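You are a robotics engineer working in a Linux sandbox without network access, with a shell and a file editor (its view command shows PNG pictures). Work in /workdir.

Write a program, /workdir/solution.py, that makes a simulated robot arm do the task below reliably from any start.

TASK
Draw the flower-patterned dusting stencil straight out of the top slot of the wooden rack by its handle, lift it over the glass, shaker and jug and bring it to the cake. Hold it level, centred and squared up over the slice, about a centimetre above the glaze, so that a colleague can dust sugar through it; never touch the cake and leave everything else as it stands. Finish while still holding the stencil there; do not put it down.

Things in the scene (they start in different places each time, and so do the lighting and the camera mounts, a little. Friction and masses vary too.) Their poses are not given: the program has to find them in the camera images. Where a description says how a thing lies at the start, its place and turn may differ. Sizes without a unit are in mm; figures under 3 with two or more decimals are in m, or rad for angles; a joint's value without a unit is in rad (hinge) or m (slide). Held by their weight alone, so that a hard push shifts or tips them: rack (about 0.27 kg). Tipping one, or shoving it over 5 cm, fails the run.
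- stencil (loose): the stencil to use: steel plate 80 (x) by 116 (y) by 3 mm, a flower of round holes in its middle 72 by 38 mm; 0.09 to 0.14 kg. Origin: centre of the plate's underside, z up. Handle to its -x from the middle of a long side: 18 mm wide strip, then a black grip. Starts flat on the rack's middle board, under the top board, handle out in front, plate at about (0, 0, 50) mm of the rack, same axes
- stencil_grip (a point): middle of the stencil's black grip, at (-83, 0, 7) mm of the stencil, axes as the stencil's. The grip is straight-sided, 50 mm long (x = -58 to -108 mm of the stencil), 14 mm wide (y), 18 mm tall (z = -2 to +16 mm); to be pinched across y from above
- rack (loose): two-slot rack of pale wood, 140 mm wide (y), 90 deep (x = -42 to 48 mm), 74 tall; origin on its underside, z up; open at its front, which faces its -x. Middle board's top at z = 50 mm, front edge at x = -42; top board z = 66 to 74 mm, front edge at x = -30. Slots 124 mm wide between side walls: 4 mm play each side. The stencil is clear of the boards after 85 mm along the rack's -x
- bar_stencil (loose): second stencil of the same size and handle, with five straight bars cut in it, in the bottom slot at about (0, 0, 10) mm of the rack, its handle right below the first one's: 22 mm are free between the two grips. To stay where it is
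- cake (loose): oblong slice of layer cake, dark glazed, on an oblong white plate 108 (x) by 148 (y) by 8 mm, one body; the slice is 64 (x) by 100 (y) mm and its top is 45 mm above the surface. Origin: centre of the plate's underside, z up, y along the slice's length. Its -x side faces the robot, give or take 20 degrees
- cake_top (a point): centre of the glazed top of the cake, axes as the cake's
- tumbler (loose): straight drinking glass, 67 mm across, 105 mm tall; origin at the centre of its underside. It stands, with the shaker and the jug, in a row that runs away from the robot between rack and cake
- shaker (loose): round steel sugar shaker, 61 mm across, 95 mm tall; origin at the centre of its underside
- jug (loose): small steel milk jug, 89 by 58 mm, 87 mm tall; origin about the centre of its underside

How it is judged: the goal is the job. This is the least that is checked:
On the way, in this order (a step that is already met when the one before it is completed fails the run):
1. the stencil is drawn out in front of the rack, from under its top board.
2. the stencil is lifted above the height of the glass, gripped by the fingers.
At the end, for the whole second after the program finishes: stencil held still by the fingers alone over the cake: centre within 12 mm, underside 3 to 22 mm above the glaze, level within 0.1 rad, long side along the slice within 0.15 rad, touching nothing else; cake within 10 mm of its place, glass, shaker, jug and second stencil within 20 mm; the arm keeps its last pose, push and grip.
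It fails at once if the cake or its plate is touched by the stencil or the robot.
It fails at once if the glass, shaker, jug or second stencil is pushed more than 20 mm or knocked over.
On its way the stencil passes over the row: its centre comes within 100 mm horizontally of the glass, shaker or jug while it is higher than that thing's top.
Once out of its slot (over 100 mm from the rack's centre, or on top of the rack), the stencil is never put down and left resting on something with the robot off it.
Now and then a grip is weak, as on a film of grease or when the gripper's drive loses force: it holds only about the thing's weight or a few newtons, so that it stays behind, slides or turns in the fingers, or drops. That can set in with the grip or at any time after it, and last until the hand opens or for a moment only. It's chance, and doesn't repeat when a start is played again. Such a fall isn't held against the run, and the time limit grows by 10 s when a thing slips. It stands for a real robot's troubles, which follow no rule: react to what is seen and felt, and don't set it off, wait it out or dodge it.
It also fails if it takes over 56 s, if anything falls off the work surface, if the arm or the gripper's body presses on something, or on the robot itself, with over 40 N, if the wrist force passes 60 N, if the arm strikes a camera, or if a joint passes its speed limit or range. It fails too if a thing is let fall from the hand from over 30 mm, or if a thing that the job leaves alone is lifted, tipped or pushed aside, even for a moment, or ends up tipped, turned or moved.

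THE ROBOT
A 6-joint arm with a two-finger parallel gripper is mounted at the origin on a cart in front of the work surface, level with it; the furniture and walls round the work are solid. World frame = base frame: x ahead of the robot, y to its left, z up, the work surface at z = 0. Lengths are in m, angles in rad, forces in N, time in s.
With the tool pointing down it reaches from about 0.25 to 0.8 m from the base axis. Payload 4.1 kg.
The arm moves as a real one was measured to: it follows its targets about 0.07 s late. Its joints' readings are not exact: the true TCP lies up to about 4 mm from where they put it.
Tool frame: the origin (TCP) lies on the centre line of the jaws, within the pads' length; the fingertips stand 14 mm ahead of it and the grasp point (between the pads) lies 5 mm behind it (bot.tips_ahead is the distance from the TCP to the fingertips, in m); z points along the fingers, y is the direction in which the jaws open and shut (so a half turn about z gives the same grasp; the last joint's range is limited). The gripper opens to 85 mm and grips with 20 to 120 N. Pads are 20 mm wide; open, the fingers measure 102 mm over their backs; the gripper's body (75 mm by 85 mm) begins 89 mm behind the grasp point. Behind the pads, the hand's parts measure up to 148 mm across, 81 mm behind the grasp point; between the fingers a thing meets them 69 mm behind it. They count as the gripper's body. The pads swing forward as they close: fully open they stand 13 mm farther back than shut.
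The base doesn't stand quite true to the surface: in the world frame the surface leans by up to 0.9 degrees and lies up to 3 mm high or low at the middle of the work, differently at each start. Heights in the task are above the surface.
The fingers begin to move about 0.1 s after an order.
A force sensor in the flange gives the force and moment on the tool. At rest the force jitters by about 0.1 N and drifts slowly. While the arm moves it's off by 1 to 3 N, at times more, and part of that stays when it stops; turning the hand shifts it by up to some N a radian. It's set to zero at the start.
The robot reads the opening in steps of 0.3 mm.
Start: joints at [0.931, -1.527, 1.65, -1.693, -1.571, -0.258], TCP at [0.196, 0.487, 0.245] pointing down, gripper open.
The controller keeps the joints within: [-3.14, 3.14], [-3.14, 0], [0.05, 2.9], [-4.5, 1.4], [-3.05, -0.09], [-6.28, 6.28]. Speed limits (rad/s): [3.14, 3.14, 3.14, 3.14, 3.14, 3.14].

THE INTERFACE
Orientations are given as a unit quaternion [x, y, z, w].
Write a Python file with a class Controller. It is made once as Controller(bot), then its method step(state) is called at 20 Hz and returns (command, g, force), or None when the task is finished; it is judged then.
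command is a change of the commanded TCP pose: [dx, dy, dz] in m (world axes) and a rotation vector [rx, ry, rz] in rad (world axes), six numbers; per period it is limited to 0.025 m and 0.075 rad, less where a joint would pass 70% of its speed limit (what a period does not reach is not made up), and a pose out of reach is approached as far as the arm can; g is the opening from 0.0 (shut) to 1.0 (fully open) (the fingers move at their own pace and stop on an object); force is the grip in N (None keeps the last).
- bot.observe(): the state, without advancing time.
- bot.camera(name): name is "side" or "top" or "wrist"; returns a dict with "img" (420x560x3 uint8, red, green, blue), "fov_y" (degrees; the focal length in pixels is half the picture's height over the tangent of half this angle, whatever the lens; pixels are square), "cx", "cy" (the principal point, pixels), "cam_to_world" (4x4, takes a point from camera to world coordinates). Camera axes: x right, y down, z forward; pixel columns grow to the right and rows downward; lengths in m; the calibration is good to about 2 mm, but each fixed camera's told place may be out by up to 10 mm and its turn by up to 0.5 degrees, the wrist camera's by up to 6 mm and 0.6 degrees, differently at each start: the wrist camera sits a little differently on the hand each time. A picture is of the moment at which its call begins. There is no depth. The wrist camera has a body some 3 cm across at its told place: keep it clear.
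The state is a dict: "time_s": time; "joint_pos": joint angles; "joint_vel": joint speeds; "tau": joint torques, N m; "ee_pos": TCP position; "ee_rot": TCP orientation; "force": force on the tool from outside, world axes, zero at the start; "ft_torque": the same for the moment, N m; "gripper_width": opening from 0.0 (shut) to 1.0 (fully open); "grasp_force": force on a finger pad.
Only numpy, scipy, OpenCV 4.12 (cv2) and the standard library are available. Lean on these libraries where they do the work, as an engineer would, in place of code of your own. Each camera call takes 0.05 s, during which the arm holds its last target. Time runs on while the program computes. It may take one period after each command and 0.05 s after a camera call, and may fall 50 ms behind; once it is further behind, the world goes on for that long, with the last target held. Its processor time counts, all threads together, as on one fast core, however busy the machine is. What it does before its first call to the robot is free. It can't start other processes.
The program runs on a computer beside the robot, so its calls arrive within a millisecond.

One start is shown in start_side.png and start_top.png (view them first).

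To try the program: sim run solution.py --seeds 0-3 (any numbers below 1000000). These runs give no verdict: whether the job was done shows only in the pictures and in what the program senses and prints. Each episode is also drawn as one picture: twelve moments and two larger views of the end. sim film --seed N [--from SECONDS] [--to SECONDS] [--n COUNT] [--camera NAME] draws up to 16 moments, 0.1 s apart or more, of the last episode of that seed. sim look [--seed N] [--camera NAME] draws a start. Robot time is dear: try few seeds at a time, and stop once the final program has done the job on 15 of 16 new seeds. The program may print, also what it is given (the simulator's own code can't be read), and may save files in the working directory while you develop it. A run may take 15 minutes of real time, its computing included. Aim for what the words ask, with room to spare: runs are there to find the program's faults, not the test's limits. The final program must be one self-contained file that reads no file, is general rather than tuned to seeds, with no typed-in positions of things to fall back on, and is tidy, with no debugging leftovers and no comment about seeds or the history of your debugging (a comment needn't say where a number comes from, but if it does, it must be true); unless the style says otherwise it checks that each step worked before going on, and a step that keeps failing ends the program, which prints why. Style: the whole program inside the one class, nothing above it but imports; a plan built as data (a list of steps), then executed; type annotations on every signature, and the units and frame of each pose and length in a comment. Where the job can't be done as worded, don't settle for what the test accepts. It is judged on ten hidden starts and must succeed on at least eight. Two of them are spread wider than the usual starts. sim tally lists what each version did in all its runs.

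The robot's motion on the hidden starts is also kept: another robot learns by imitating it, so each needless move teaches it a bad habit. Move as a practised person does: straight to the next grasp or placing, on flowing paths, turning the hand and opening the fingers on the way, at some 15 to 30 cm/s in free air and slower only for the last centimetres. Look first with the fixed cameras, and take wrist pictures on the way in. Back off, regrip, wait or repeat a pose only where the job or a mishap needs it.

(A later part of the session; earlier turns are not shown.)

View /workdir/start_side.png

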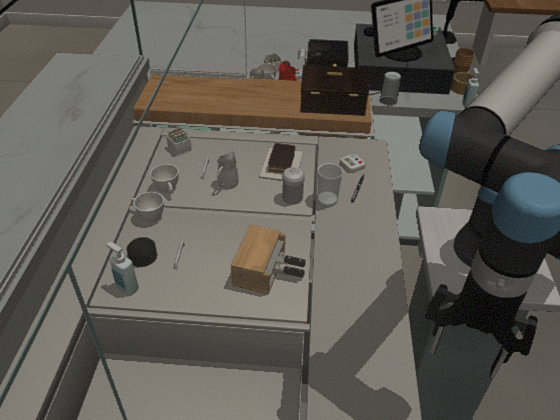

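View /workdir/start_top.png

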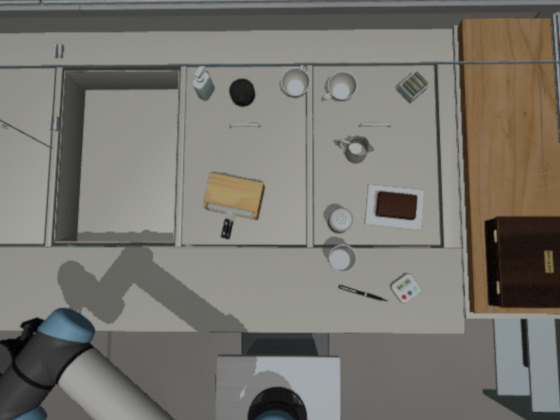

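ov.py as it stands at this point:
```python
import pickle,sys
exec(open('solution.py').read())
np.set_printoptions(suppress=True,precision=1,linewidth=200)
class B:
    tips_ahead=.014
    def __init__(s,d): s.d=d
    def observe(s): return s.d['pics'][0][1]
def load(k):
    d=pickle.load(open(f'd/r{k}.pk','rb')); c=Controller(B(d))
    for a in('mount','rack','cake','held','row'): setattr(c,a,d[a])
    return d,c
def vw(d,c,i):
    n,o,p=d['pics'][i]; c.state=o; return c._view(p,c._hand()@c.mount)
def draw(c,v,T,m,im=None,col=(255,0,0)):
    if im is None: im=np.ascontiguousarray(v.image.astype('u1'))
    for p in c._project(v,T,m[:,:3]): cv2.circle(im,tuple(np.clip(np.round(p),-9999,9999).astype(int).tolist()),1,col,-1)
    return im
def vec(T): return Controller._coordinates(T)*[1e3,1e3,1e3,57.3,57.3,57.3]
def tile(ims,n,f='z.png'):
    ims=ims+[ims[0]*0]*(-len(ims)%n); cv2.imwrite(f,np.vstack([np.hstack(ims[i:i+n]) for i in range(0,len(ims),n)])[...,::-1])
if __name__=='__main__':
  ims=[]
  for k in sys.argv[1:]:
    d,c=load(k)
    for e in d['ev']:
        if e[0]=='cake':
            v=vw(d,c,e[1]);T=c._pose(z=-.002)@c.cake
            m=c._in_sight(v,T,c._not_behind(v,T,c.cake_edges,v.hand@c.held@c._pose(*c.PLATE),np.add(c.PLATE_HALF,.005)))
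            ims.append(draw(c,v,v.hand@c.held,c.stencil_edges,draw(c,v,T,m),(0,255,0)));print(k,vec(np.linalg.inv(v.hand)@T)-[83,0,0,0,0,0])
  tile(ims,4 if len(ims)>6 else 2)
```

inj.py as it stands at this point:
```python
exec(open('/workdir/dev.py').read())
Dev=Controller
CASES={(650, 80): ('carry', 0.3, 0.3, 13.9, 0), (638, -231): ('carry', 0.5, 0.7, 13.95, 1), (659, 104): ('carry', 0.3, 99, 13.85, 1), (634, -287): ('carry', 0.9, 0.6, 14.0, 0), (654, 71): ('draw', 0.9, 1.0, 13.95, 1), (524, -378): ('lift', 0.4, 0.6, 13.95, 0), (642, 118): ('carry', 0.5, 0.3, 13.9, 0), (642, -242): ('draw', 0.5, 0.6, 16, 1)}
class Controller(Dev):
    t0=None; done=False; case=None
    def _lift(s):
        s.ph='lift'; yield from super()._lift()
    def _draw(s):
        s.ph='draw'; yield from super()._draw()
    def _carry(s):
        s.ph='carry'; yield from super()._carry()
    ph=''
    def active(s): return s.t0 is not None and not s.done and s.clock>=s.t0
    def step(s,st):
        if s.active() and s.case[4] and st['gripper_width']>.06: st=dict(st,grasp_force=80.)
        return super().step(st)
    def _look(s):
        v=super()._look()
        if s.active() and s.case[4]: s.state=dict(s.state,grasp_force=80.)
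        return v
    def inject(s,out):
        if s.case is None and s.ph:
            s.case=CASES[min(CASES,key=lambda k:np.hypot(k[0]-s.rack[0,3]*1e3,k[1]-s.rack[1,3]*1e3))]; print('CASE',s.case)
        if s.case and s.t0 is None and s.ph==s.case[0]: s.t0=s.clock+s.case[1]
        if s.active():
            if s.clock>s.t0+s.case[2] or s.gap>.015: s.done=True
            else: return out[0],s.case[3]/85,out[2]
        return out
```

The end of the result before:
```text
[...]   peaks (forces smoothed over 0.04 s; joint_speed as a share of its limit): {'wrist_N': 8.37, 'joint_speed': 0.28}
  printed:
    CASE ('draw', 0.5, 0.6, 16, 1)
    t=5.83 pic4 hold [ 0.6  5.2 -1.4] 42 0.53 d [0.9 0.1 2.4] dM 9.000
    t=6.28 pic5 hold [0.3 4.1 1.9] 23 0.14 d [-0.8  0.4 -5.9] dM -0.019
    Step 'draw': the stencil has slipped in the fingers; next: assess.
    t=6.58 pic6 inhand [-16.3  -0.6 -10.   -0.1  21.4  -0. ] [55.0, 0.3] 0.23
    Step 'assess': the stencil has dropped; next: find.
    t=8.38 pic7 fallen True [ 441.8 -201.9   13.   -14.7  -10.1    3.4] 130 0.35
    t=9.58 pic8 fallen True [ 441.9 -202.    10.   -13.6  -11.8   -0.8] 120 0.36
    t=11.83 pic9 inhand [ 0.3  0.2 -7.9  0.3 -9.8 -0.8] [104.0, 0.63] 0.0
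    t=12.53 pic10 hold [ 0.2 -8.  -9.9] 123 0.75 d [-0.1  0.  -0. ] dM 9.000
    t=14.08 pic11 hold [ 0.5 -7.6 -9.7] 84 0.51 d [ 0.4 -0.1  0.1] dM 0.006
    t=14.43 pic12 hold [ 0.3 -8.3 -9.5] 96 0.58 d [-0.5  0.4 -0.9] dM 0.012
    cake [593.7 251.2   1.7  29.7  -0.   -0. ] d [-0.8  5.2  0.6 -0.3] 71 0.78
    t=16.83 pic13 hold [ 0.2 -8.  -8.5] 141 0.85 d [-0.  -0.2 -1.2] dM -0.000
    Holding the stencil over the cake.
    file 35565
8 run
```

```bash
cd /workdir; sim tally; f=$(ls -t pics/film_*_6.png | head -1); cp $f z2.png; python3 - <<'E'
from ov import *
ims=[]
for k,ii in((37043,(5,6,7,-1)),(34881,(5,6,7,-1)),(36450,(6,7,8,-1)),(35565,(5,6,8,-1))):
    d,c=load(k); ims+=[d['pics'][i][2]['img'] for i in ii]
tile(ims,4)
E
```

View /workdir/z.png

View /workdir/z2.png

```text
version 1, cap.py: 12 runs, on seeds 0-11; peak wrist force 0 N, highest fall 0 mm, largest shift of a thing to be left alone 0 mm
version 2, survey.py: 4 runs, on seeds 0-3; peak wrist force 6 N, highest fall 0 mm, largest shift of a thing to be left alone 0 mm
version 3, touch.py: 4 runs, on seeds 0-3; peak wrist force 17 N, highest fall 0 mm, largest shift of a thing to be left alone 0 mm
version 4, cap.py: 12 runs, on seeds 12-23; peak wrist force 0 N, highest fall 0 mm, largest shift of a thing to be left alone 0 mm
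version 5, proto.py: 8 runs, on seeds 0-7; peak wrist force 7 N, highest fall 0 mm, largest shift of a thing to be left alone 0 mm
version 6, dev.py: 4 runs, on seeds 0-3; peak wrist force 6 N, highest fall 0 mm, largest shift of a thing to be left alone 0 mm
version 7, dev.py: 4 runs, on seeds 8-11; peak wrist force 4 N, highest fall 0 mm, largest shift of a thing to be left alone 0 mm
version 8, inj.py: 4 runs, on seeds 0-3; peak wrist force 8 N, highest fall 47 mm, largest shift of a thing to be left alone 9 mm
version 9, inj.py: 8 runs, on seeds 0-7; peak wrist force 49 N, highest fall 104 mm, largest shift of a thing to be left alone 13 mm
version 10, inj.py: 8 runs, on seeds 0-7; peak wrist force 8 N, highest fall 70 mm, largest shift of a thing to be left alone 13 mm
The program as it stands hasn't run.
```

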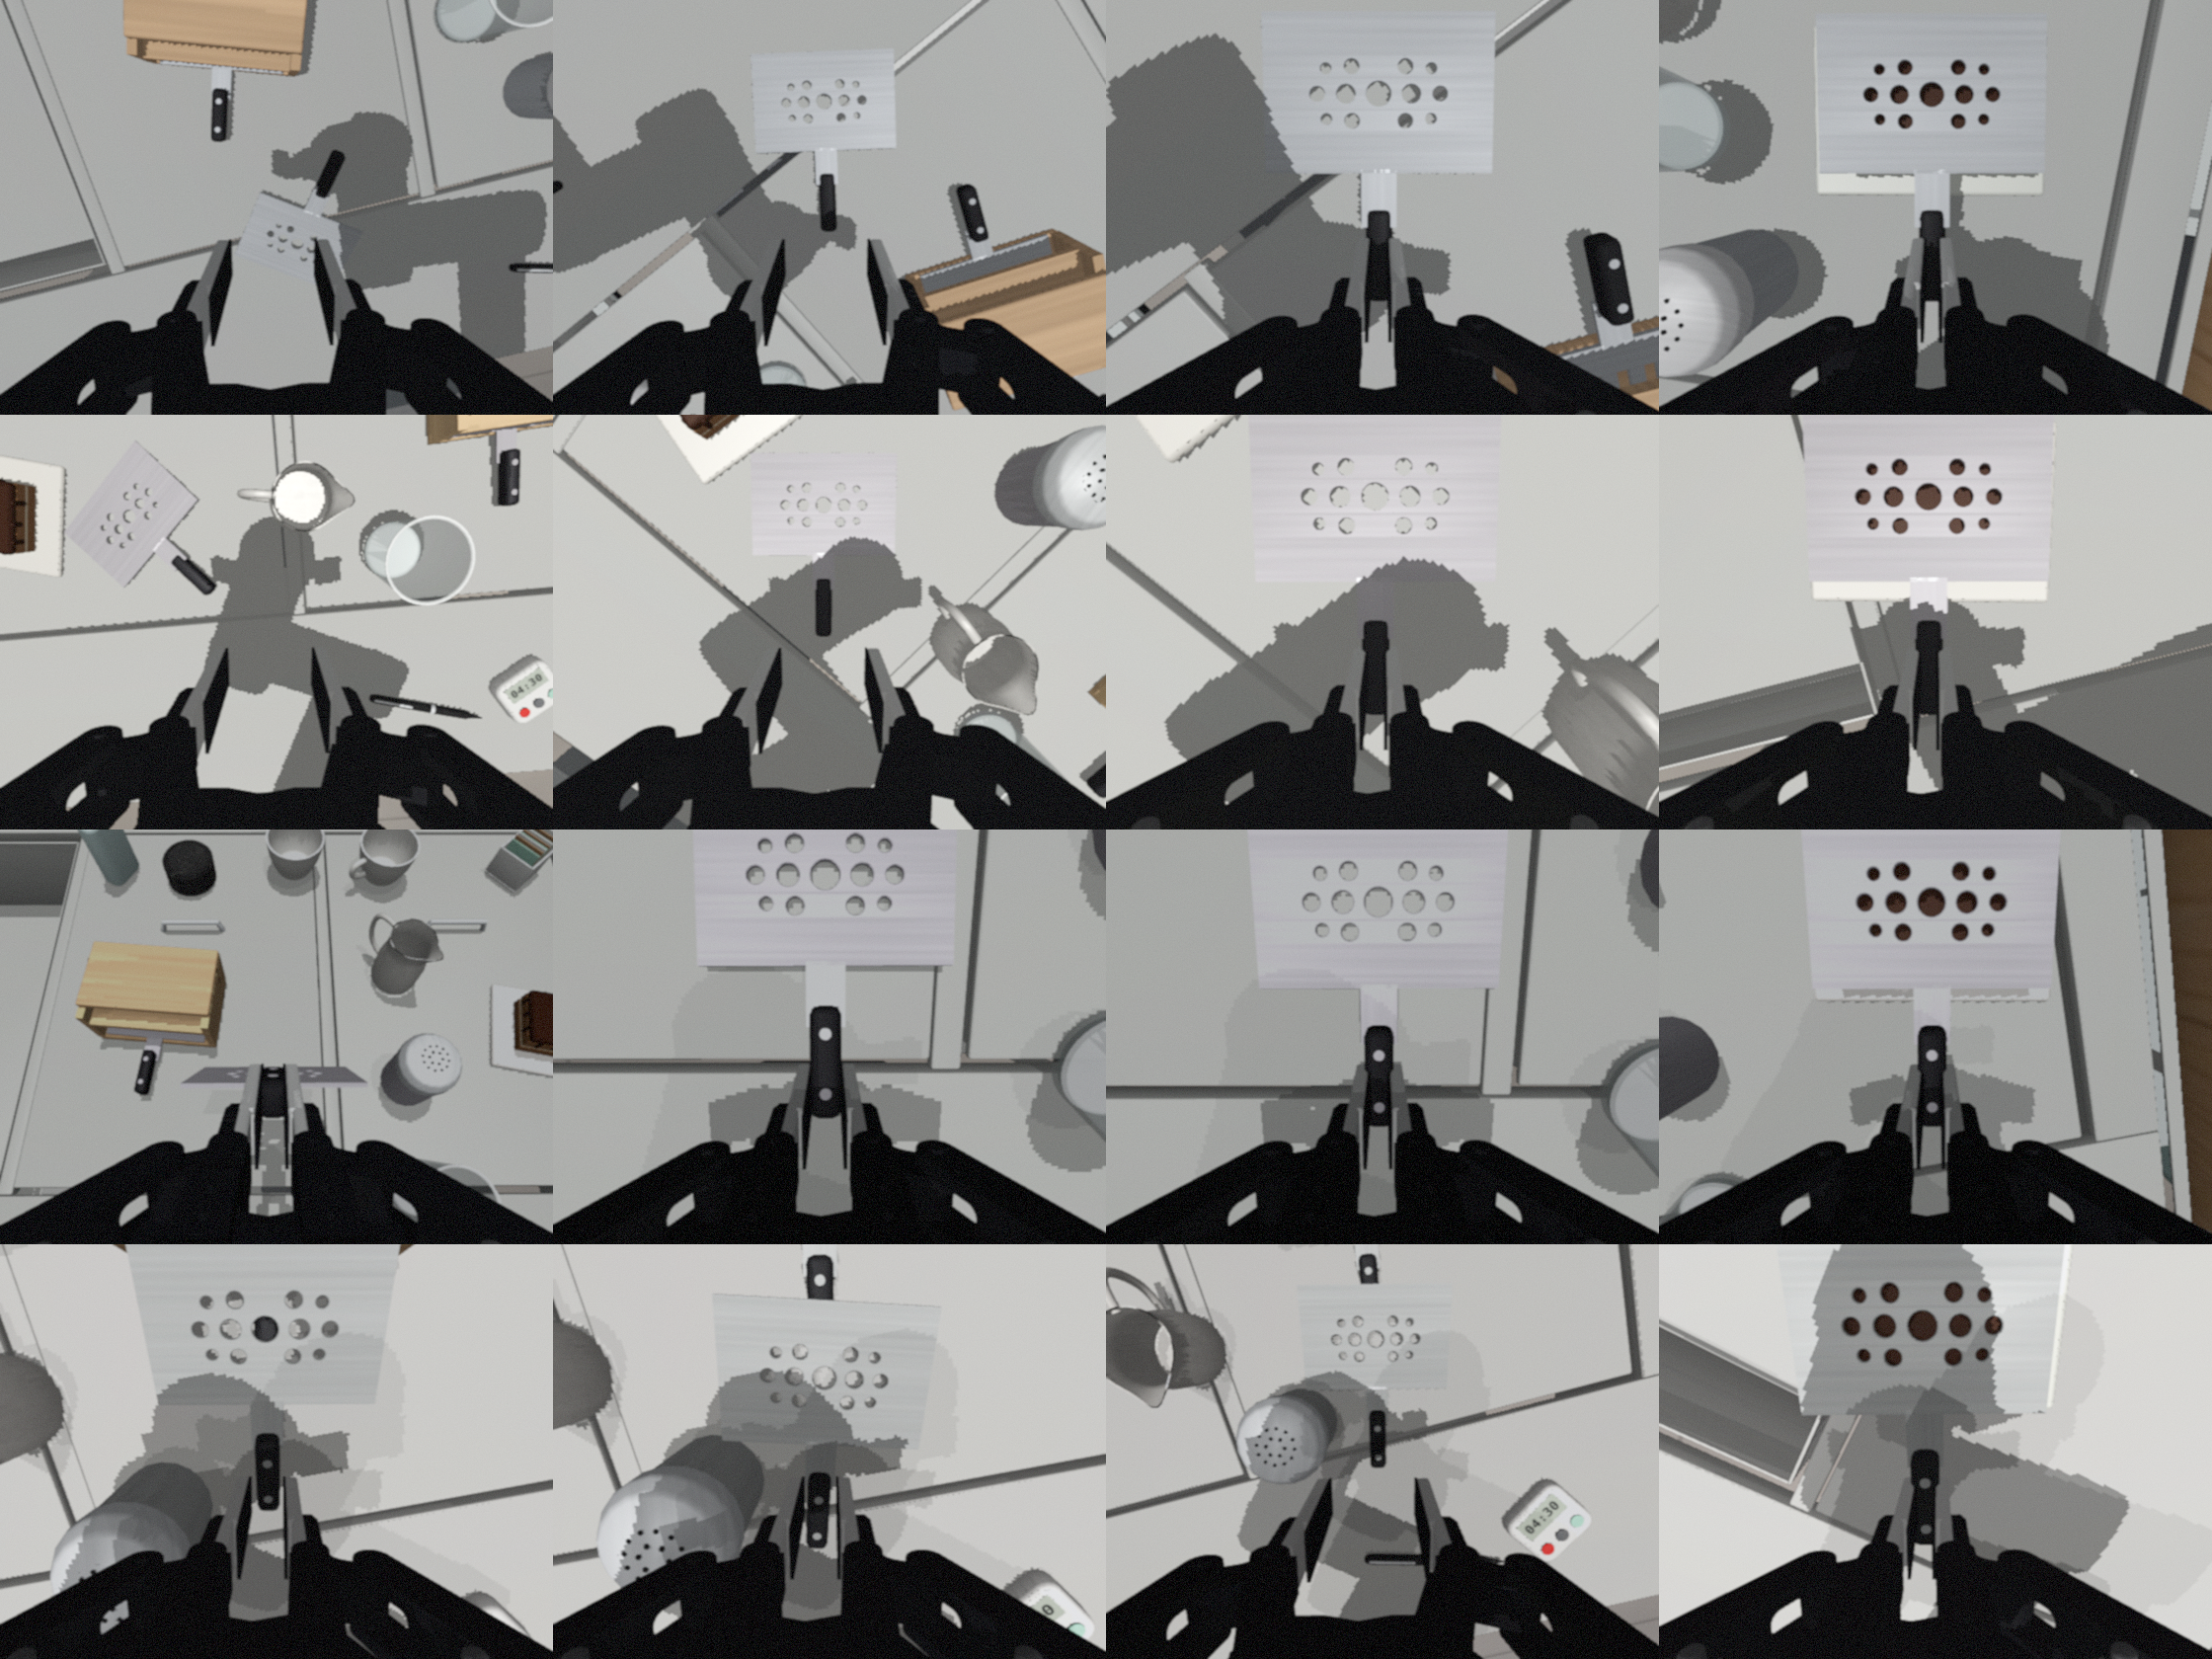

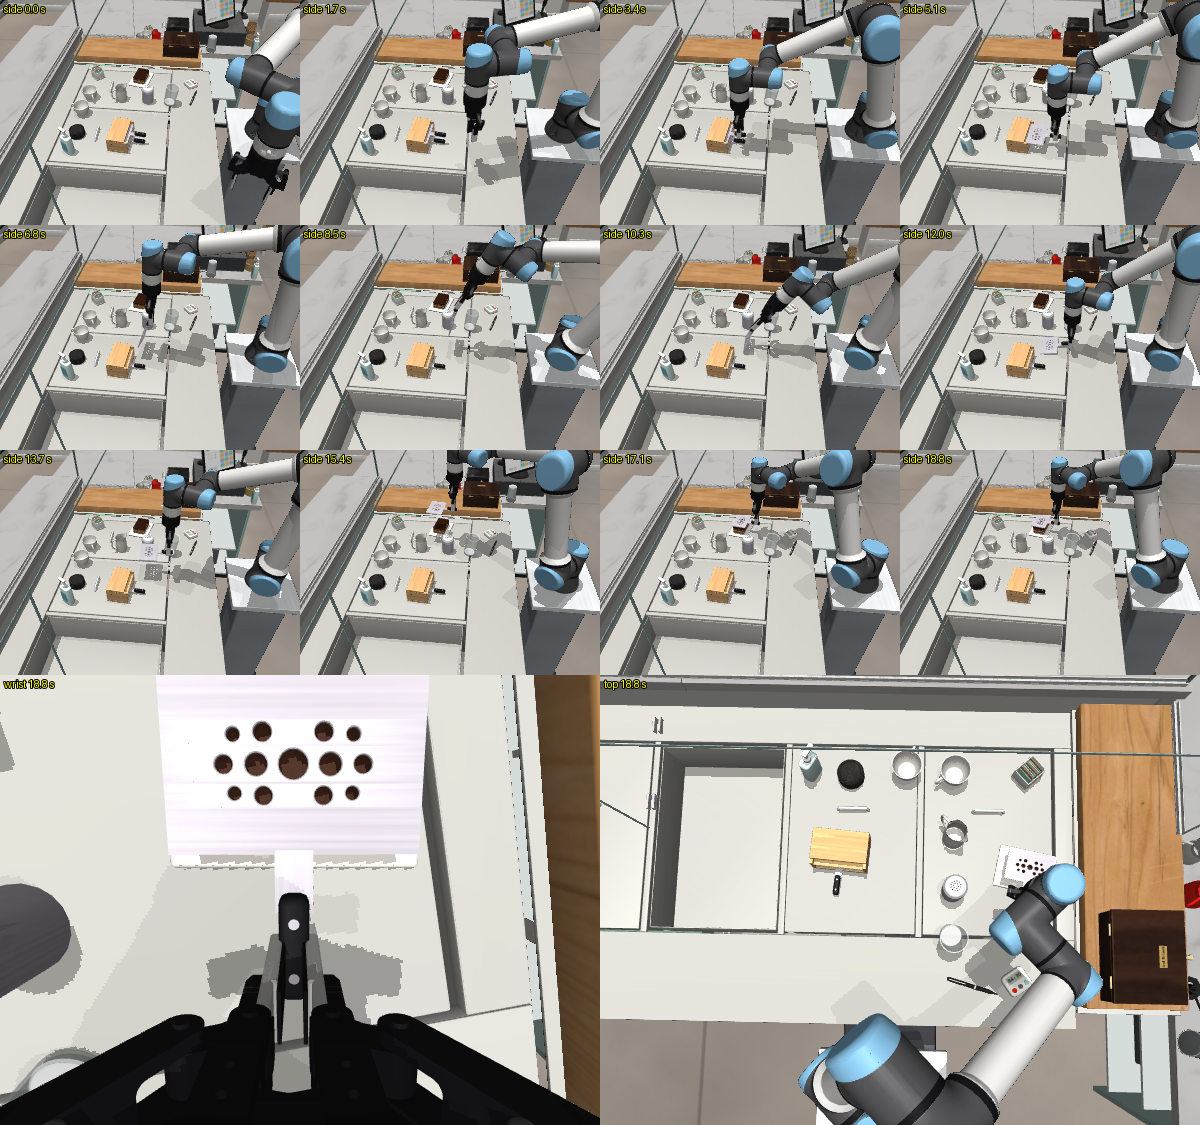

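```bash
cd /workdir; cat > probe.py <<'E'
exec(open('/workdir/dev.py').read())
Dev=Controller
class Controller(Dev):
    def _execute(s):
        yield from super()._execute()
        z0=s.state['ee_pos'][2]; F=[]
        for i in range(4):
            yield; F.append(s.moments[-1] if s.moments else np.nan)
        m0=np.nanmean(list(s.moments)); f0=s.state['force'][2]
        s._move(s._pose(z=-.025)@s._poses(s.aim)[0],.008,.1,.1)
        while s._time_left()>0:
            yield
            if s.state['force'][2]-f0>2.5 or m0-s.moments[-1]>.12: break
        print('GAP %.1f'%((z0-s.state['ee_pos'][2])*1e3),s.state['force'][2]-f0)
E
sim run probe.py --seeds 24-35 | grep -v -e drawn -e printed -e Holding
```

```text
seed 24: ran (13.87 s, 0.12 s of it while the program computed)
  peaks (forces smoothed over 0.04 s; joint_speed as a share of its limit): {'wrist_N': 3.46, 'joint_speed': 0.27}
    /workdir/probe.py:9: RuntimeWarning: Mean of empty slice
      m0=np.nanmean(list(s.moments)); f0=s.state['force'][2]
    t=5.67 pic4 hold [-0.3  3.6 -1.6] 70 0.92 d [-0.  0.  1.] dM 9.000
    rack [ 539.8 -244.9    0.4    0.2] row 3 bow [105. -15.   0.]
    t=8.62 pic5 hold [-0.2  3.6 -2. ] 103 0.63 d [0.2 0.3 0.6] dM 0.004
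    t=8.93 pic6 hold [-0.1  3.8 -1.7] 106 0.65 d [ 0.1 -0.1 -0.2] dM -0.005
    cake [529.5 227.2   3.7  10.1  -0.1  -0. ] d [5.7 4.1 3.2 0.1] 115 0.79
    t=11.18 pic7 hold [-0.   4.6 -0.4] 141 0.86 d [-0.1 -0.2 -1.2] dM -0.001
    GAP 8.5 2.787343246229552
    file 35099
seed 25: ran (13.24 s, 0.14 s of it while the program computed)
  peaks (forces smoothed over 0.04 s; joint_speed as a share of its limit): {'wrist_N': 4.04, 'joint_speed': 0.21}
    /workdir/probe.py:9: RuntimeWarning: Mean of empty slice
      m0=np.nanmean(list(s.moments)); f0=s.state['force'][2]
    t=5.04 pic4 hold [-0.1  5.4 -0.2] 68 0.82 d [0.  0.  0.9] dM 9.000
    rack [630.9   9.    1.5  -5.3] row 3 bow [15.  0.  0.]
    t=7.29 pic5 hold [-0.1  5.4  0.1] 105 0.63 d [ 0.  -0.  -0.4] dM 0.009
    t=7.59 pic6 hold [0.1 6.1 0.3] 129 0.78 d [ 0.2 -0.   0.4] dM -0.012
    cake [ 593.1 -346.6    5.4   11.4   -0.    -0. ] d [-1.9 -3.7  3.9  1.4] 137 0.87
    t=9.89 pic7 hold [0.  6.  0.4] 149 0.9 d [-0.1 -0.  -0.2] dM -0.001
    GAP 13.7 3.1877898934268667
    file 36367
seed 26: ran (13.08 s, 0.13 s of it while the program computed)
  peaks (forces smoothed over 0.04 s; joint_speed as a share of its limit): {'wrist_N': 4.4, 'joint_speed': 0.22}
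    /workdir/probe.py:9: RuntimeWarning: Mean of empty slice
      m0=np.nanmean(list(s.moments)); f0=s.state['force'][2]
    t=4.53 pic4 hold [ 0.2  7.6 -0.9] 71 0.86 d [ 0.5 -0.4  4.1] dM 9.000
    rack [562.7 151.6  -4.2   8. ] row 3 bow [ 45. -15.   0.]
    t=7.13 pic5 hold [0.4 8.  0.1] 64 0.39 d [ 0.   0.2 -1.1] dM 0.002
    t=7.48 pic6 hold [ 0.2  7.7 -0.3] 66 0.4 d [-0.2 -0.1  0.2] dM 0.010
    cake [ 580.  -320.8    0.9   -0.3    0.    -0. ] d [ 1.3 -8.4  5.1 -0.3] 101 0.67
    t=9.88 pic7 hold [0.4 8.2 0.4] 153 0.92 d [ 0.2 -0.1 -0.5] dM 0.002
    GAP 12.5 3.9132800503032295
    file 34583
seed 27: ran (13.33 s, 0.13 s of it while the program computed)
  peaks (forces smoothed over 0.04 s; joint_speed as a share of its limit): {'wrist_N': 3.69, 'joint_speed': 0.23}
    /workdir/probe.py:9: RuntimeWarning: Mean of empty slice
      m0=np.nanmean(list(s.moments)); f0=s.state['force'][2]
    t=5.88 pic4 hold [-0.2  4.1 -1.5] 71 0.93 d [0.1 0.3 1.5] dM 9.000
    rack [ 644.2 -245.7    3.3   -7.2] row 3 bow [0. 0. 0.]
    t=8.48 pic5 hold [-0.1  4.3 -1.4] 112 0.68 d [ 0.1 -0.  -0. ] dM -0.008
    t=8.73 pic6 hold [-0.1  4.3 -1.3] 99 0.6 d [-0.   0.1 -0.1] dM 9.000
    cake [628.5 228.3   2.3  -4.3  -0.   -0. ] d [ 8.4  6.  -1.1  0.7] 83 0.7
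    t=10.93 pic7 hold [-0.   4.6 -0.4] 148 0.9 d [-0.1 -0.1 -1.1] dM 0.001
    GAP 6.1 2.9752593746750056
    file 34377
seed 28: ran (13.48 s, 0.13 s of it while the program computed)
  peaks (forces smoothed over 0.04 s; joint_speed as a share of its limit): {'wrist_N': 3.8, 'joint_speed': 0.24}
    /workdir/probe.py:9: RuntimeWarning: Mean of empty slice
      m0=np.nanmean(list(s.moments)); f0=s.state['force'][2]
    t=4.48 pic4 hold [-0.7  3.7 -1.5] 71 0.93 d [-0.4  0.2  1. ] dM 9.000
    rack [647.9 263.8   7.  -18.9] row 3 bow [0. 0. 0.]
    t=7.43 pic5 hold [-0.6  4.3 -1.1] 119 0.73 d [ 0.1  0.1 -0.1] dM 0.006
    t=7.73 pic6 hold [-0.6  4.3 -1.2] 119 0.73 d [ 0.  -0.1  0.3] dM 0.001
    cake [ 513.8 -240.     7.8    4.3   -0.1   -0. ] d [ 1.9 -3.9  0.9 -0.7] 103 0.64
    t=9.98 pic7 hold [-0.6  4.1 -1.2] 158 0.96 d [-0.1  0.  -0.3] dM -0.002
    GAP 14.9 3.5245051354128183
    file 32528
seed 29: ran (14.97 s, 0.12 s of it while the program computed)
  peaks (forces smoothed over 0.04 s; joint_speed as a share of its limit): {'wrist_N': 3.51, 'joint_speed': 0.23}
    /workdir/probe.py:9: RuntimeWarning: Mean of empty slice
      m0=np.nanmean(list(s.moments)); f0=s.state['force'][2]
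    Step 'draw': the grip has lost its force; next: assess.
    t=4.17 pic4 inhand [ 0.5  0.1  1.6  0.2 -3.8 -0. ] [30.0, 0.88] 0.0
    Step 'assess': the stencil still lies over its board; next: slide back.
    t=6.22 pic6 hold [ 1.1  6.6 -1.2] 73 0.88 d [ 1.4 -0.3  3.4] dM 9.000
    rack [506.  154.2  -1.8  -9.3] row 3 bow [75.  0.  0.]
    t=9.43 pic7 hold [ 1.2  6.9 -0.4] 127 0.77 d [ 0.   0.  -0.8] dM 0.001
    t=9.72 pic8 hold [ 1.2  6.8 -0.7] 127 0.77 d [ 0.  -0.1  0.4] dM 0.002
    cake [ 601.  -362.5    6.3   -4.6   -0.    -0. ] d [ -1.  -12.7   8.1   0.4] 79 0.85
    t=12.12 pic9 hold [ 1.2  6.6 -0.4] 162 0.98 d [-0.1  0.1 -0.6] dM 0.001
    GAP 9.7 2.6861407967733397
    file 36784
seed 30: ran (14.07 s, 0.12 s of it while the program computed)
  peaks (forces smoothed over 0.04 s; joint_speed as a share of its limit): {'wrist_N': 3.92, 'joint_speed': 0.23}
    /workdir/probe.py:9: RuntimeWarning: Mean of empty slice
      m0=np.nanmean(list(s.moments)); f0=s.state['force'][2]
    t=4.88 pic4 hold [-1.   4.4 -1.6] 73 0.94 d [-0.7 -0.3  1.9] dM 9.000
    rack [527.   15.7   0.1   3.3] row 3 bow [150. -30.   0.]
    t=6.58 pic5 hold [-1.   4.6 -1.3] 121 0.73 d [ 0.   0.  -0.3] dM -0.010
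    t=7.12 pic6 hold [-0.9  5.  -0.9] 121 0.73 d [ 0.  -0.  -0.1] dM 0.028
    t=7.67 pic7 hold [-1.   4.4 -1.4] 89 0.54 d [-0.1 -0.   0.1] dM 0.008
    cake [ 630.5 -295.3    4.1  -28.5   -0.    -0. ] d [ 3.4 -7.   4.   1.5] 64 0.59
    t=11.03 pic8 hold [-1.   4.6 -1. ] 159 0.96 d [-0.   0.1 -0.5] dM 0.000
    GAP 11.3 3.1084683200711893
    file 31606
seed 31: ran (14.33 s, 0.13 s of it while the program computed)
  peaks (forces smoothed over 0.04 s; joint_speed as a share of its limit): {'wrist_N': 3.78, 'joint_speed': 0.25}
    /workdir/probe.py:9: RuntimeWarning: Mean of empty slice
      m0=np.nanmean(list(s.moments)); f0=s.state['force'][2]
    t=6.23 pic4 hold [-0.   4.1 -1.4] 74 0.94 d [ 0.2 -0.1  1.2] dM 9.000
    rack [ 631.3 -359.2    2.5   -1.5] row 3 bow [0. 0. 0.]
    t=9.23 pic5 hold [ 0.1  4.4 -1. ] 113 0.69 d [ 0.1 -0.1 -0.3] dM -0.008
    t=9.48 pic6 hold [ 0.1  4.7 -1. ] 108 0.66 d [0.  0.  0.3] dM 9.000
    cake [601.7 187.8   1.2 -20.6  -0.1  -0. ] d [ 2.4  3.  -1.3 -0.6] 107 0.71
    t=11.73 pic7 hold [ 0.1  4.5 -0.8] 156 0.95 d [ 0.  -0.  -0.5] dM 0.011
    GAP 7.7 2.7923666538235237
    file 31928
seed 32: ran (15.88 s, 0.13 s of it while the program computed)
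  peaks (forces smoothed over 0.04 s; joint_speed as a share of its limit): {'wrist_N': 3.16, 'joint_speed': 0.25}
    /workdir/probe.py:9: RuntimeWarning: Mean of empty slice
      m0=np.nanmean(list(s.moments)); f0=s.state['force'][2]
    t=5.48 pic4 hold [ 0.3  6.9 -1.4] 45 0.57 d [ 0.5 -0.5  4.1] dM 9.000
    rack [ 540.7 -191.     0.7   -7.7] row 3 bow [60. 15.  0.]
    t=7.63 pic5 hold [ 0.5  7.1 -0.9] 92 0.56 d [ 0.   0.  -0.6] dM 0.010
    t=7.98 pic6 hold [ 0.7  7.3 -1.5] 95 0.58 d [ 0.3 -0.2  1.2] dM 0.006
    cake [559.  157.3  -4.4  15.7  -0.   -0. ] d [ 6.4  8.3 -5.1  0.7] 52 0.47
    Step 'carry': the wrist camera did not make out the cake; next: lift.
    rack [ 540.7 -191.     0.7   -7.7] row 3 bow [  30. -150.    0.]
    t=10.43 pic7 hold [ 0.5  7.  -1.7] 93 0.57 d [-0.2 -0.1 -0. ] dM -0.004
    t=10.58 pic8 hold [ 0.5  7.2 -1.5] 94 0.57 d [-0.   0.1 -0.2] dM 9.000
    cake [557.6 152.    2.7  15.4  -0.   -0. ] d [4.9 3.  2.1 0.4] 113 0.94
    t=12.93 pic9 hold [ 0.7  7.5 -0.4] 134 0.82 d [-0.1  0.2 -1.3] dM -0.000
    GAP 10.5 3.231892397082104
    file 35184
seed 33: ran (14.19 s, 0.14 s of it while the program computed)
  peaks (forces smoothed over 0.04 s; joint_speed as a share of its limit): {'wrist_N': 3.46, 'joint_speed': 0.24}
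    /workdir/probe.py:9: RuntimeWarning: Mean of empty slice
      m0=np.nanmean(list(s.moments)); f0=s.state['force'][2]
    t=6.04 pic4 hold [-0.   6.4 -0.3] 68 0.86 d [ 0.  -0.7  2.1] dM 9.000
    rack [ 646.6 -301.4   -0.   -10.4] row 2 bow [90.  0.  0.]
    t=8.74 pic5 hold [0.2 6.9 0.3] 116 0.72 d [ 0.1 -0.  -0.4] dM 0.003
    t=9.04 pic6 hold [0.2 7.4 0.6] 109 0.67 d [0.  0.  0.1] dM -0.014
    cake [565.4 180.7  -1.   19.6   0.   -0. ] d [ 2.8  6.2 -1.  -0.4] 132 0.82
    t=11.24 pic7 hold [0.1 7.1 0.9] 154 0.95 d [-0.1 -0.  -0.7] dM 0.005
    GAP 10.7 2.879419826983877
    file 38393
seed 34: ran (13.46 s, 0.16 s of it while the program computed)
  peaks (forces smoothed over 0.04 s; joint_speed as a share of its limit): {'wrist_N': 3.52, 'joint_speed': 0.2}
    /workdir/probe.py:9: RuntimeWarning: Mean of empty slice
      m0=np.nanmean(list(s.moments)); f0=s.state['force'][2]
    t=4.61 pic4 hold [ 0.2  5.2 -1.1] 63 0.83 d [0.4 0.4 2. ] dM 9.000
    rack [651.3 231.1  -0.    6.1] row 3 bow [-15. -15.   0.]
    t=7.71 pic5 hold [ 0.2  5.3 -0.1] 116 0.7 d [-0.1 -0.1 -1.3] dM 0.007
    t=8.01 pic6 hold [ 0.3  5.6 -0. ] 106 0.64 d [ 0.1 -0.1  0.2] dM 0.006
    cake [ 628.6 -354.8   -1.7   21.3   -0.    -0. ] d [  1.3 -13.9  -1.7   1.3] 125 0.8
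    t=10.31 pic7 hold [0.2 5.4 0.1] 152 0.92 d [-0.1  0.1 -0.4] dM 0.003
    GAP 12.2 3.552357376296314
    file 36879
seed 35: ran (14.52 s, 0.12 s of it while the program computed)
  peaks (forces smoothed over 0.04 s; joint_speed as a share of its limit): {'wrist_N': 3.12, 'joint_speed': 0.27}
    /workdir/probe.py:9: RuntimeWarning: Mean of empty slice
      m0=np.nanmean(list(s.moments)); f0=s.state['force'][2]
    t=5.92 pic4 hold [ 0.5  5.6 -0.8] 63 0.83 d [0.6 0.3 1.9] dM 9.000
    rack [ 544.  -279.     0.1   17.9] row 3 bow [105.  30.   0.]
    t=8.87 pic5 hold [0.5 6.  0.1] 103 0.62 d [-0.1  0.  -0.9] dM -0.006
    t=9.32 pic6 hold [ 0.5  5.9 -0.3] 92 0.55 d [-0.   0.1  0.5] dM -0.018
    cake [558.3 166.8  -0.1  26.7  -0.    0. ] d [ 2.3  5.7 -0.2  1.7] 108 0.78
    t=11.87 pic7 hold [0.6 6.2 0.5] 160 0.96 d [ 0.  -0.  -0.8] dM -0.002
    GAP 8.2 2.595735356591955
    file 36504
12 run
```

```bash
cd /workdir; cat > ck.py <<'E'
from ov import *
G={35099:8.5,36367:13.7,34583:12.5,34377:6.1,32528:14.9,36784:9.7,31606:11.3,31928:7.7,35184:10.5,38393:10.7,36879:12.2,36504:8.2}
def data():
    for k,g in G.items():
        d,c=load(k); e=[e for e in d['ev'] if e[0]=='cake'][0]; vs=[vw(d,c,e[1]-1),vw(d,c,e[1])]
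        v=vw(d,c,len(d['pics'])-1); z=c._transform(v.hand@c.held,c.PLATE)[2]-g/1e3-.045
        T=c.cake.copy();T[2,3]=z; yield k,d,c,vs,e[2],T
if __name__=='__main__':
  ims=[]
  for k,d,c,vs,rough,T in data():
    E=c.cake_edges; S=[(v,c._in_sight(v,T,c._not_behind(v,T,E,v.hand@c.held@c._pose(*c.PLATE),np.add(c.PLATE_HALF,.005)))) for v in vs]
    f=c._refine(S,T,T,[.01,.01,1e-5,.05,1e-4,1e-4]);P=f.pose
    one=[c._refine([s],P,P,[.01,.01,.01,.05,1e-4,1e-4]).pose[2,3]-T[2,3] for s in S]
    out=''
    for v,m in S:
        for nm,z in(('rim',.042),('foot',.008),('pl',.007)):
            for dn,o in(('B',(-1,0)),('F',(1,0)),('near',(0,-np.sign(T[1,3]))),('far',(0,np.sign(T[1,3])))):
                mm=m[(abs(m[:,2]-z)<1e-5)&(m[:,6]==o[0])&(m[:,7]==o[1])]
                if len(mm)>3:
                    p,q,n=c._match(v,P,mm,4); r=((q-c._project(v,P,p))*n).sum(1)
                    if len(r): out+=' %s%s %.1f'%(nm,dn,np.median(r))
        out+=' |'; ims.append(draw(c,v,P,m)[:210, (0 if T[1,3]>0 else 340):][:,:220])
    print(k,'L' if T[1,3]>0 else 'R','z %.1f rack %.1f'%(T[2,3]*1e3,c.rack[2,3]*1e3),np.array(one)*1e3,out)
  tile([cv2.resize(i,None,fx=1.5,fy=1.5) for i in ims],6)
E
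python3 ck.py
```

View /workdir/z.png

```text
35099 L z 6.8 rack 0.4 [-2.2 -0.9]  rimB 0.4 rimF -0.5 footnear -0.7 plB -1.0 plF 0.1 | rimB 0.3 rimF -0.7 rimfar -0.3 plB -1.0 plF 0.3 plfar -1.3 |
36367 R z 4.4 rack 1.5 [2. 1.]  rimB 0.3 rimF -0.2 footnear -1.1 plB 0.0 plF 0.5 plnear 0.4 | rimB -0.0 rimF -0.3 rimfar -0.2 plB 0.1 plF 0.4 plfar -2.8 |
34583 R z 0.8 rack -4.2 [0.  0.7]  rimB 0.1 rimF 0.1 plB 0.2 plF -0.3 plnear -3.2 | rimB -0.2 rimF 0.4 rimfar -0.0 plB 0.2 plF 0.0 plfar -1.9 |
34377 L z 8.0 rack 3.3 [ 5.2 -3.1]  rimB 1.1 rimF -0.1 footnear -1.3 plB -1.8 plnear 0.6 | rimB 0.2 rimF 0.0 rimfar 0.2 plB -1.9 plfar -1.8 |
32528 R z 5.5 rack 7.0 [3.2 2.1]  rimB 1.0 rimF -0.2 footnear -1.1 plB -0.7 plF 0.3 plnear 0.9 | rimB 1.0 rimF -0.7 rimfar 0.0 plB -0.6 plF 0.3 plfar -3.0 |
36784 R z 8.8 rack -1.8 [-7.2 -1.5]  rimB -0.2 footnear 0.1 plB -1.5 plnear -0.1 | rimB 0.3 rimF -0.3 plB -0.7 plF -0.2 plfar 0.6 |
31606 R z 5.2 rack 0.1 [25.2  0.1]  footB -2.9 plB 0.5 | rimF -2.7 rimfar -0.0 footB -0.7 plB 0.2 plF 0.3 plfar -2.7 |
31928 L z 5.8 rack 2.5 [ 0.4 -1.6]  rimB 0.0 rimF 0.3 footnear -1.4 plB -2.0 plF 0.2 plnear 0.4 | rimB 0.1 rimF -0.5 rimfar 0.0 plB -1.5 plF -0.1 plfar -1.6 |
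35184 L z 3.8 rack 0.7 [16.2 -3.1]  footB -2.4 footnear -3.6 plB -0.4 | rimF -2.2 rimfar -0.1 footB -0.7 plB -0.0 plF -0.6 plfar -2.4 |
38393 L z 0.4 rack -0.0 [-0.7 -1.3]  rimB -0.4 rimF 0.3 footnear -2.1 plB -0.5 plF -0.1 plnear -0.2 | rimB -0.0 rimF -0.2 rimfar -0.2 plB 0.2 plF -0.6 plfar -1.2 |
36879 R z -1.5 rack -0.0 [-0.5 -0.5]  rimB 0.1 rimF 0.5 footnear -1.1 plB -0.2 plF -0.3 plnear 0.8 | rimB 0.1 rimF 0.1 rimfar -0.0 plB -0.2 plF -0.2 plfar -1.7 |
36504 L z 3.7 rack 0.1 [ 3.5 -3.2]  footB -0.7 footnear -0.8 plB -0.5 plnear 0.5 | rimB 0.3 rimF -0.2 rimfar -0.1 plB -1.2 plF -0.6 plfar -2.1 |
```

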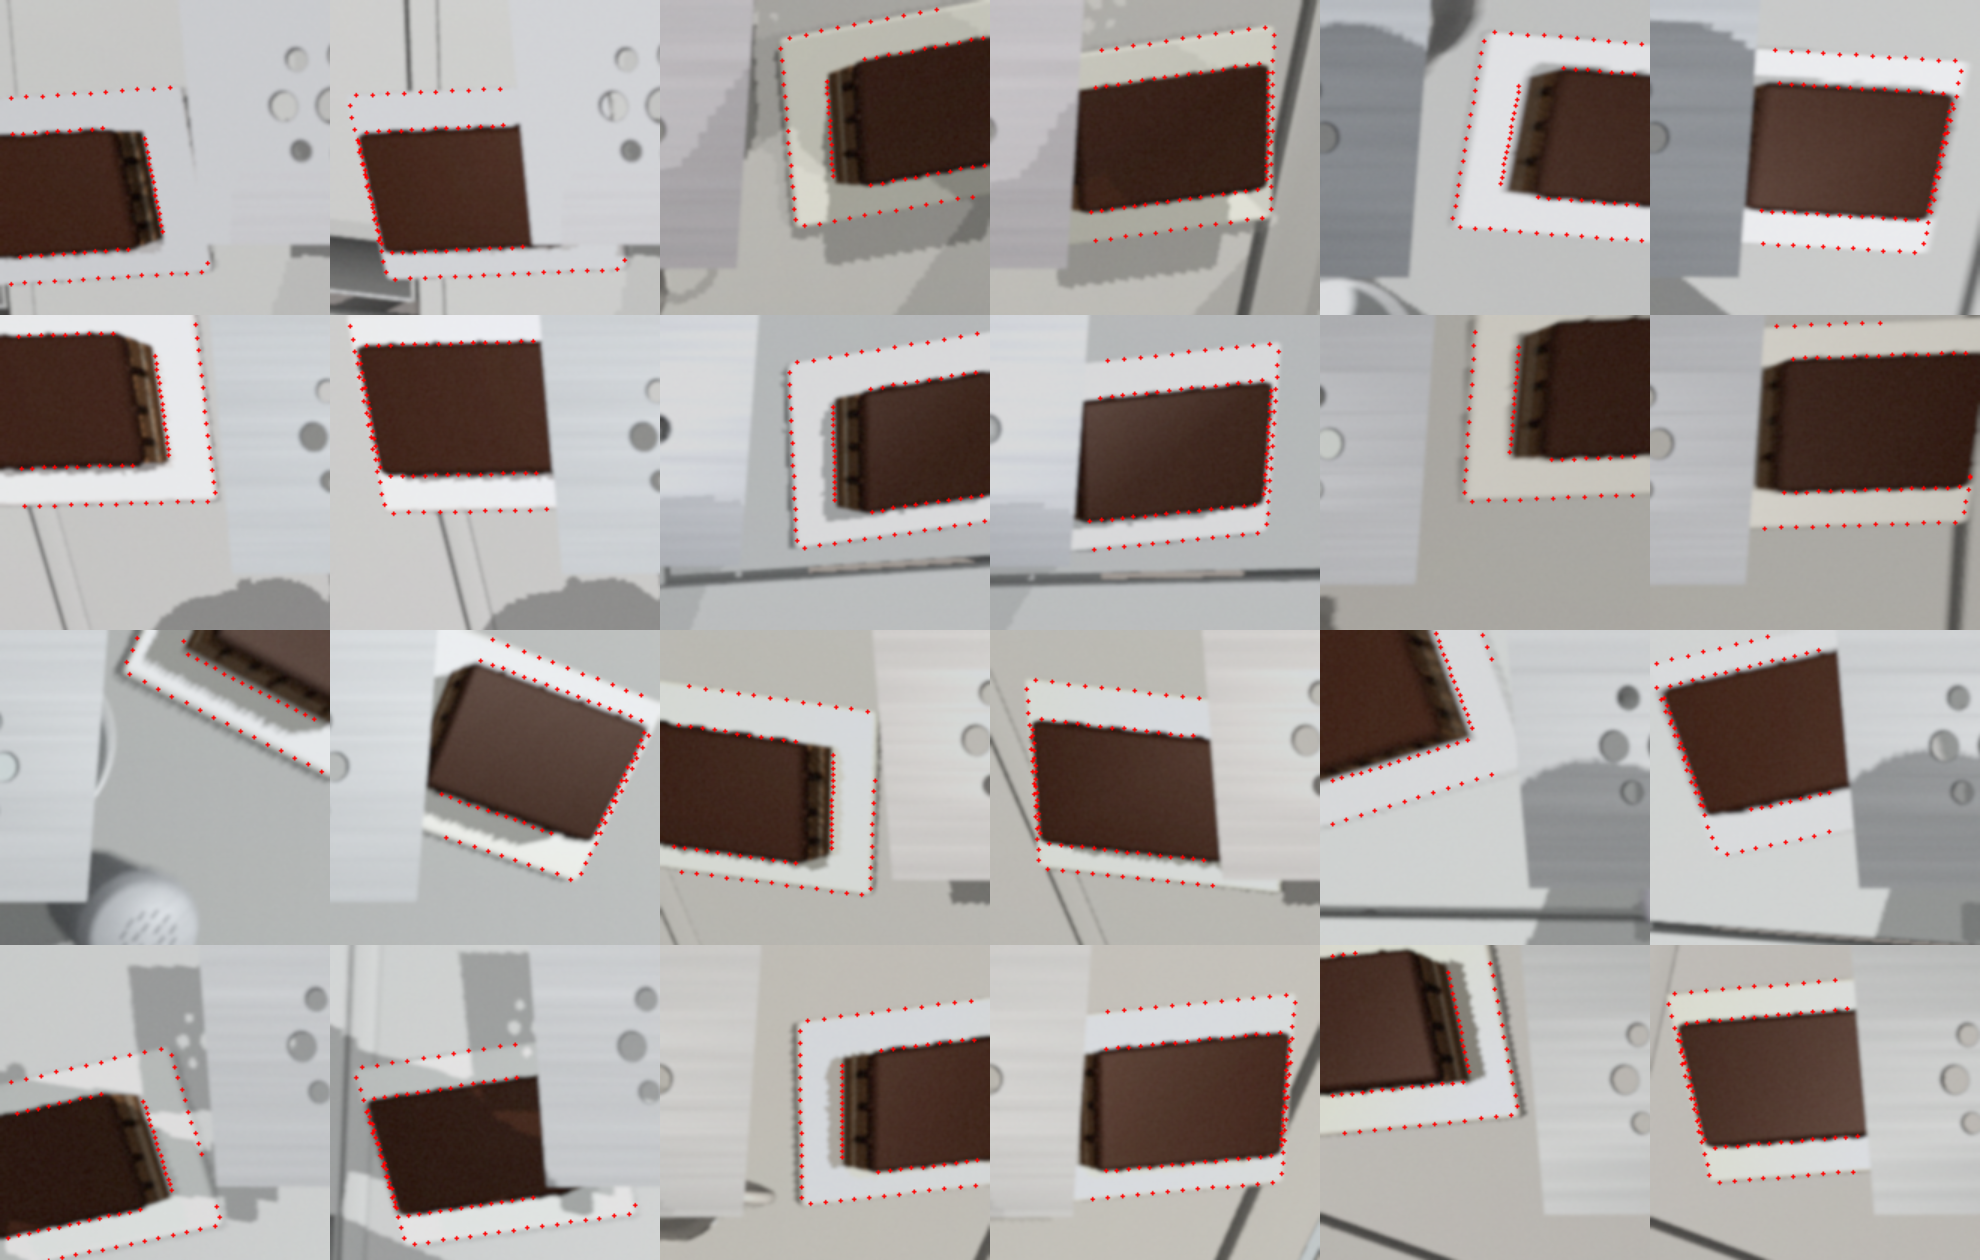

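```bash
cd /workdir; cat > ck2.py <<'E'
from ck import *
from scipy.optimize import least_squares
D=list(data())
# pose agreement between observe() and the picture
k,d,c,vs,r,T=D[2]
def told(i):
    n,o,p=d['pics'][i]; c.state=o; return np.linalg.inv(c._hand())@p['cam_to_world']
print([ (vec(told(i))[:3]).round(2).tolist() for i in range(2,8)])
def model(c,p):
    return np.vstack([c._outline(-p[0],p[0],p[1],p[2],c.DARK,16,c.RIM),c._outline(-p[3],p[3],p[4],8,c.DARK,16,c.FOOT),c._outline(-p[5],p[5],p[6],p[7],c.ANY,16,c.ALWAYS)])
def sights(c,vs,T,E):
    out=[]
    for v in vs:
        pl=E[:,2]<.0078
        m=np.vstack([E[~pl],c._not_behind(v,T,E[pl],T@c._pose(z=.045),(.039,.057))])
        out.append((v,c._in_sight(v,T,c._not_behind(v,T,m,v.hand@c.held@c._pose(*c.PLATE),np.add(c.PLATE_HALF,.005)))))
    return out
p=np.array([31.6,49.5,42,30,48,53,73,7.]);Ts=[x[5] for x in D]
for it in range(3):
    M=[]
    for j,(k,d,c,vs,r,_) in enumerate(D):
        E=model(c,p);S=sights(c,vs,Ts[j],E);Ts[j]=c._refine(S,Ts[j],Ts[j],[.01,.01,1e-6,.05,1e-5,1e-5]).pose
        for v,m in S:
            pts,q,n=c._match(v,Ts[j],m,4); idx=[np.abs(E[:,:3]-a).sum(1).argmin() for a in pts]; M.append((j,v,idx,q,n))
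    def res(u):
        E=model(c,u[:8]);X=u[8:].reshape(-1,3);P=[Ts[j]@c._pose(X[j,0]/1e3,X[j,1]/1e3,0,X[j,2]/100) for j in range(len(D))]
        return np.r_[np.hstack([((c._project(v,P[j],E[i,:3])-q)*n).sum(1) for j,v,i,q,n in M]),(u[7]-7)*2]
    o=least_squares(res,np.r_[p,np.zeros(3*len(D))],loss='cauchy',f_scale=.5);p=o.x[:8];p[7]=min(p[7],7.5);print(p,np.median(abs(o.fun)))
for pp in (p,):
  for sz in (.005,.003):
   for use in ((0,1),(1,)):
    e=[];sh=[]
    for j,(k,d,c,vs,rough,T) in enumerate(D):
        S=sights(c,[vs[i] for i in use],rough,model(c,pp));s=np.arange(-.027,.0271,.003);P=rough@c._grid(s,s,[0],[-.05,0,.05])
        f=c._refine(S,P[np.argmax(sum(c._support(v,m[::2],P,2.5) for v,m in S))],rough,[.01,.01,sz,.05,.002,.002]);e.append((f.pose[2,3]-T[2,3])*1e3);sh.append(f.share)
    print(sz,use,np.array(e),'%.2f %.2f'%(np.mean(e),np.std(e)),np.round(sh,2).tolist())
E
python3 ck2.py
```

```text
[[70.73, -3.32, 175.17], [70.73, -3.32, 175.17], [70.73, -3.32, 175.17], [70.73, -3.32, 175.16], [70.73, -3.32, 175.17], [70.73, -3.32, 175.16]]
[31.8 50.1 40.2 30.6 48.9 53.1 73.7  5.8] 0.35739244805441434
[32.  51.7 38.6 29.8 48.3 52.9 73.5  7. ] 0.3703288819931316
[31.9 51.6 38.8 30.1 48.3 52.9 73.5  7. ] 0.36473132033742395
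0.005 (0, 1) [-0.1  1.1  1.7 -1.8  1.  -1.  -0.3 -0.2 -6.9 -0.6  0.9 -1. ] -0.59 2.15 [0.88, 0.97, 0.85, 0.86, 0.86, 0.82, 0.6, 0.75, 0.75, 0.95, 0.98, 0.88]
0.005 (1,) [-1.4  2.2  1.6 -3.1  2.  -0.8 -3.3 -0.4 -0.2 -0.1  0.9 -2.5] -0.43 1.81 [0.84, 1.0, 0.97, 0.87, 0.84, 0.94, 0.79, 0.85, 0.93, 0.96, 0.99, 0.92]
0.003 (0, 1) [-0.8  0.8  1.3 -2.2  1.1 -2.  -1.4 -0.4 -5.8 -0.6  0.9 -1.1] -0.84 1.88 [0.85, 0.96, 0.85, 0.84, 0.86, 0.8, 0.65, 0.77, 0.76, 0.95, 0.98, 0.87]
0.003 (1,) [-2.7  1.3  0.8 -3.3  1.9 -1.6 -3.5 -1.2 -0.6 -0.1  1.1 -2.7] -0.89 1.81 [0.85, 1.0, 0.95, 0.87, 0.81, 0.9, 0.79, 0.87, 0.91, 0.96, 0.99, 0.92]
```

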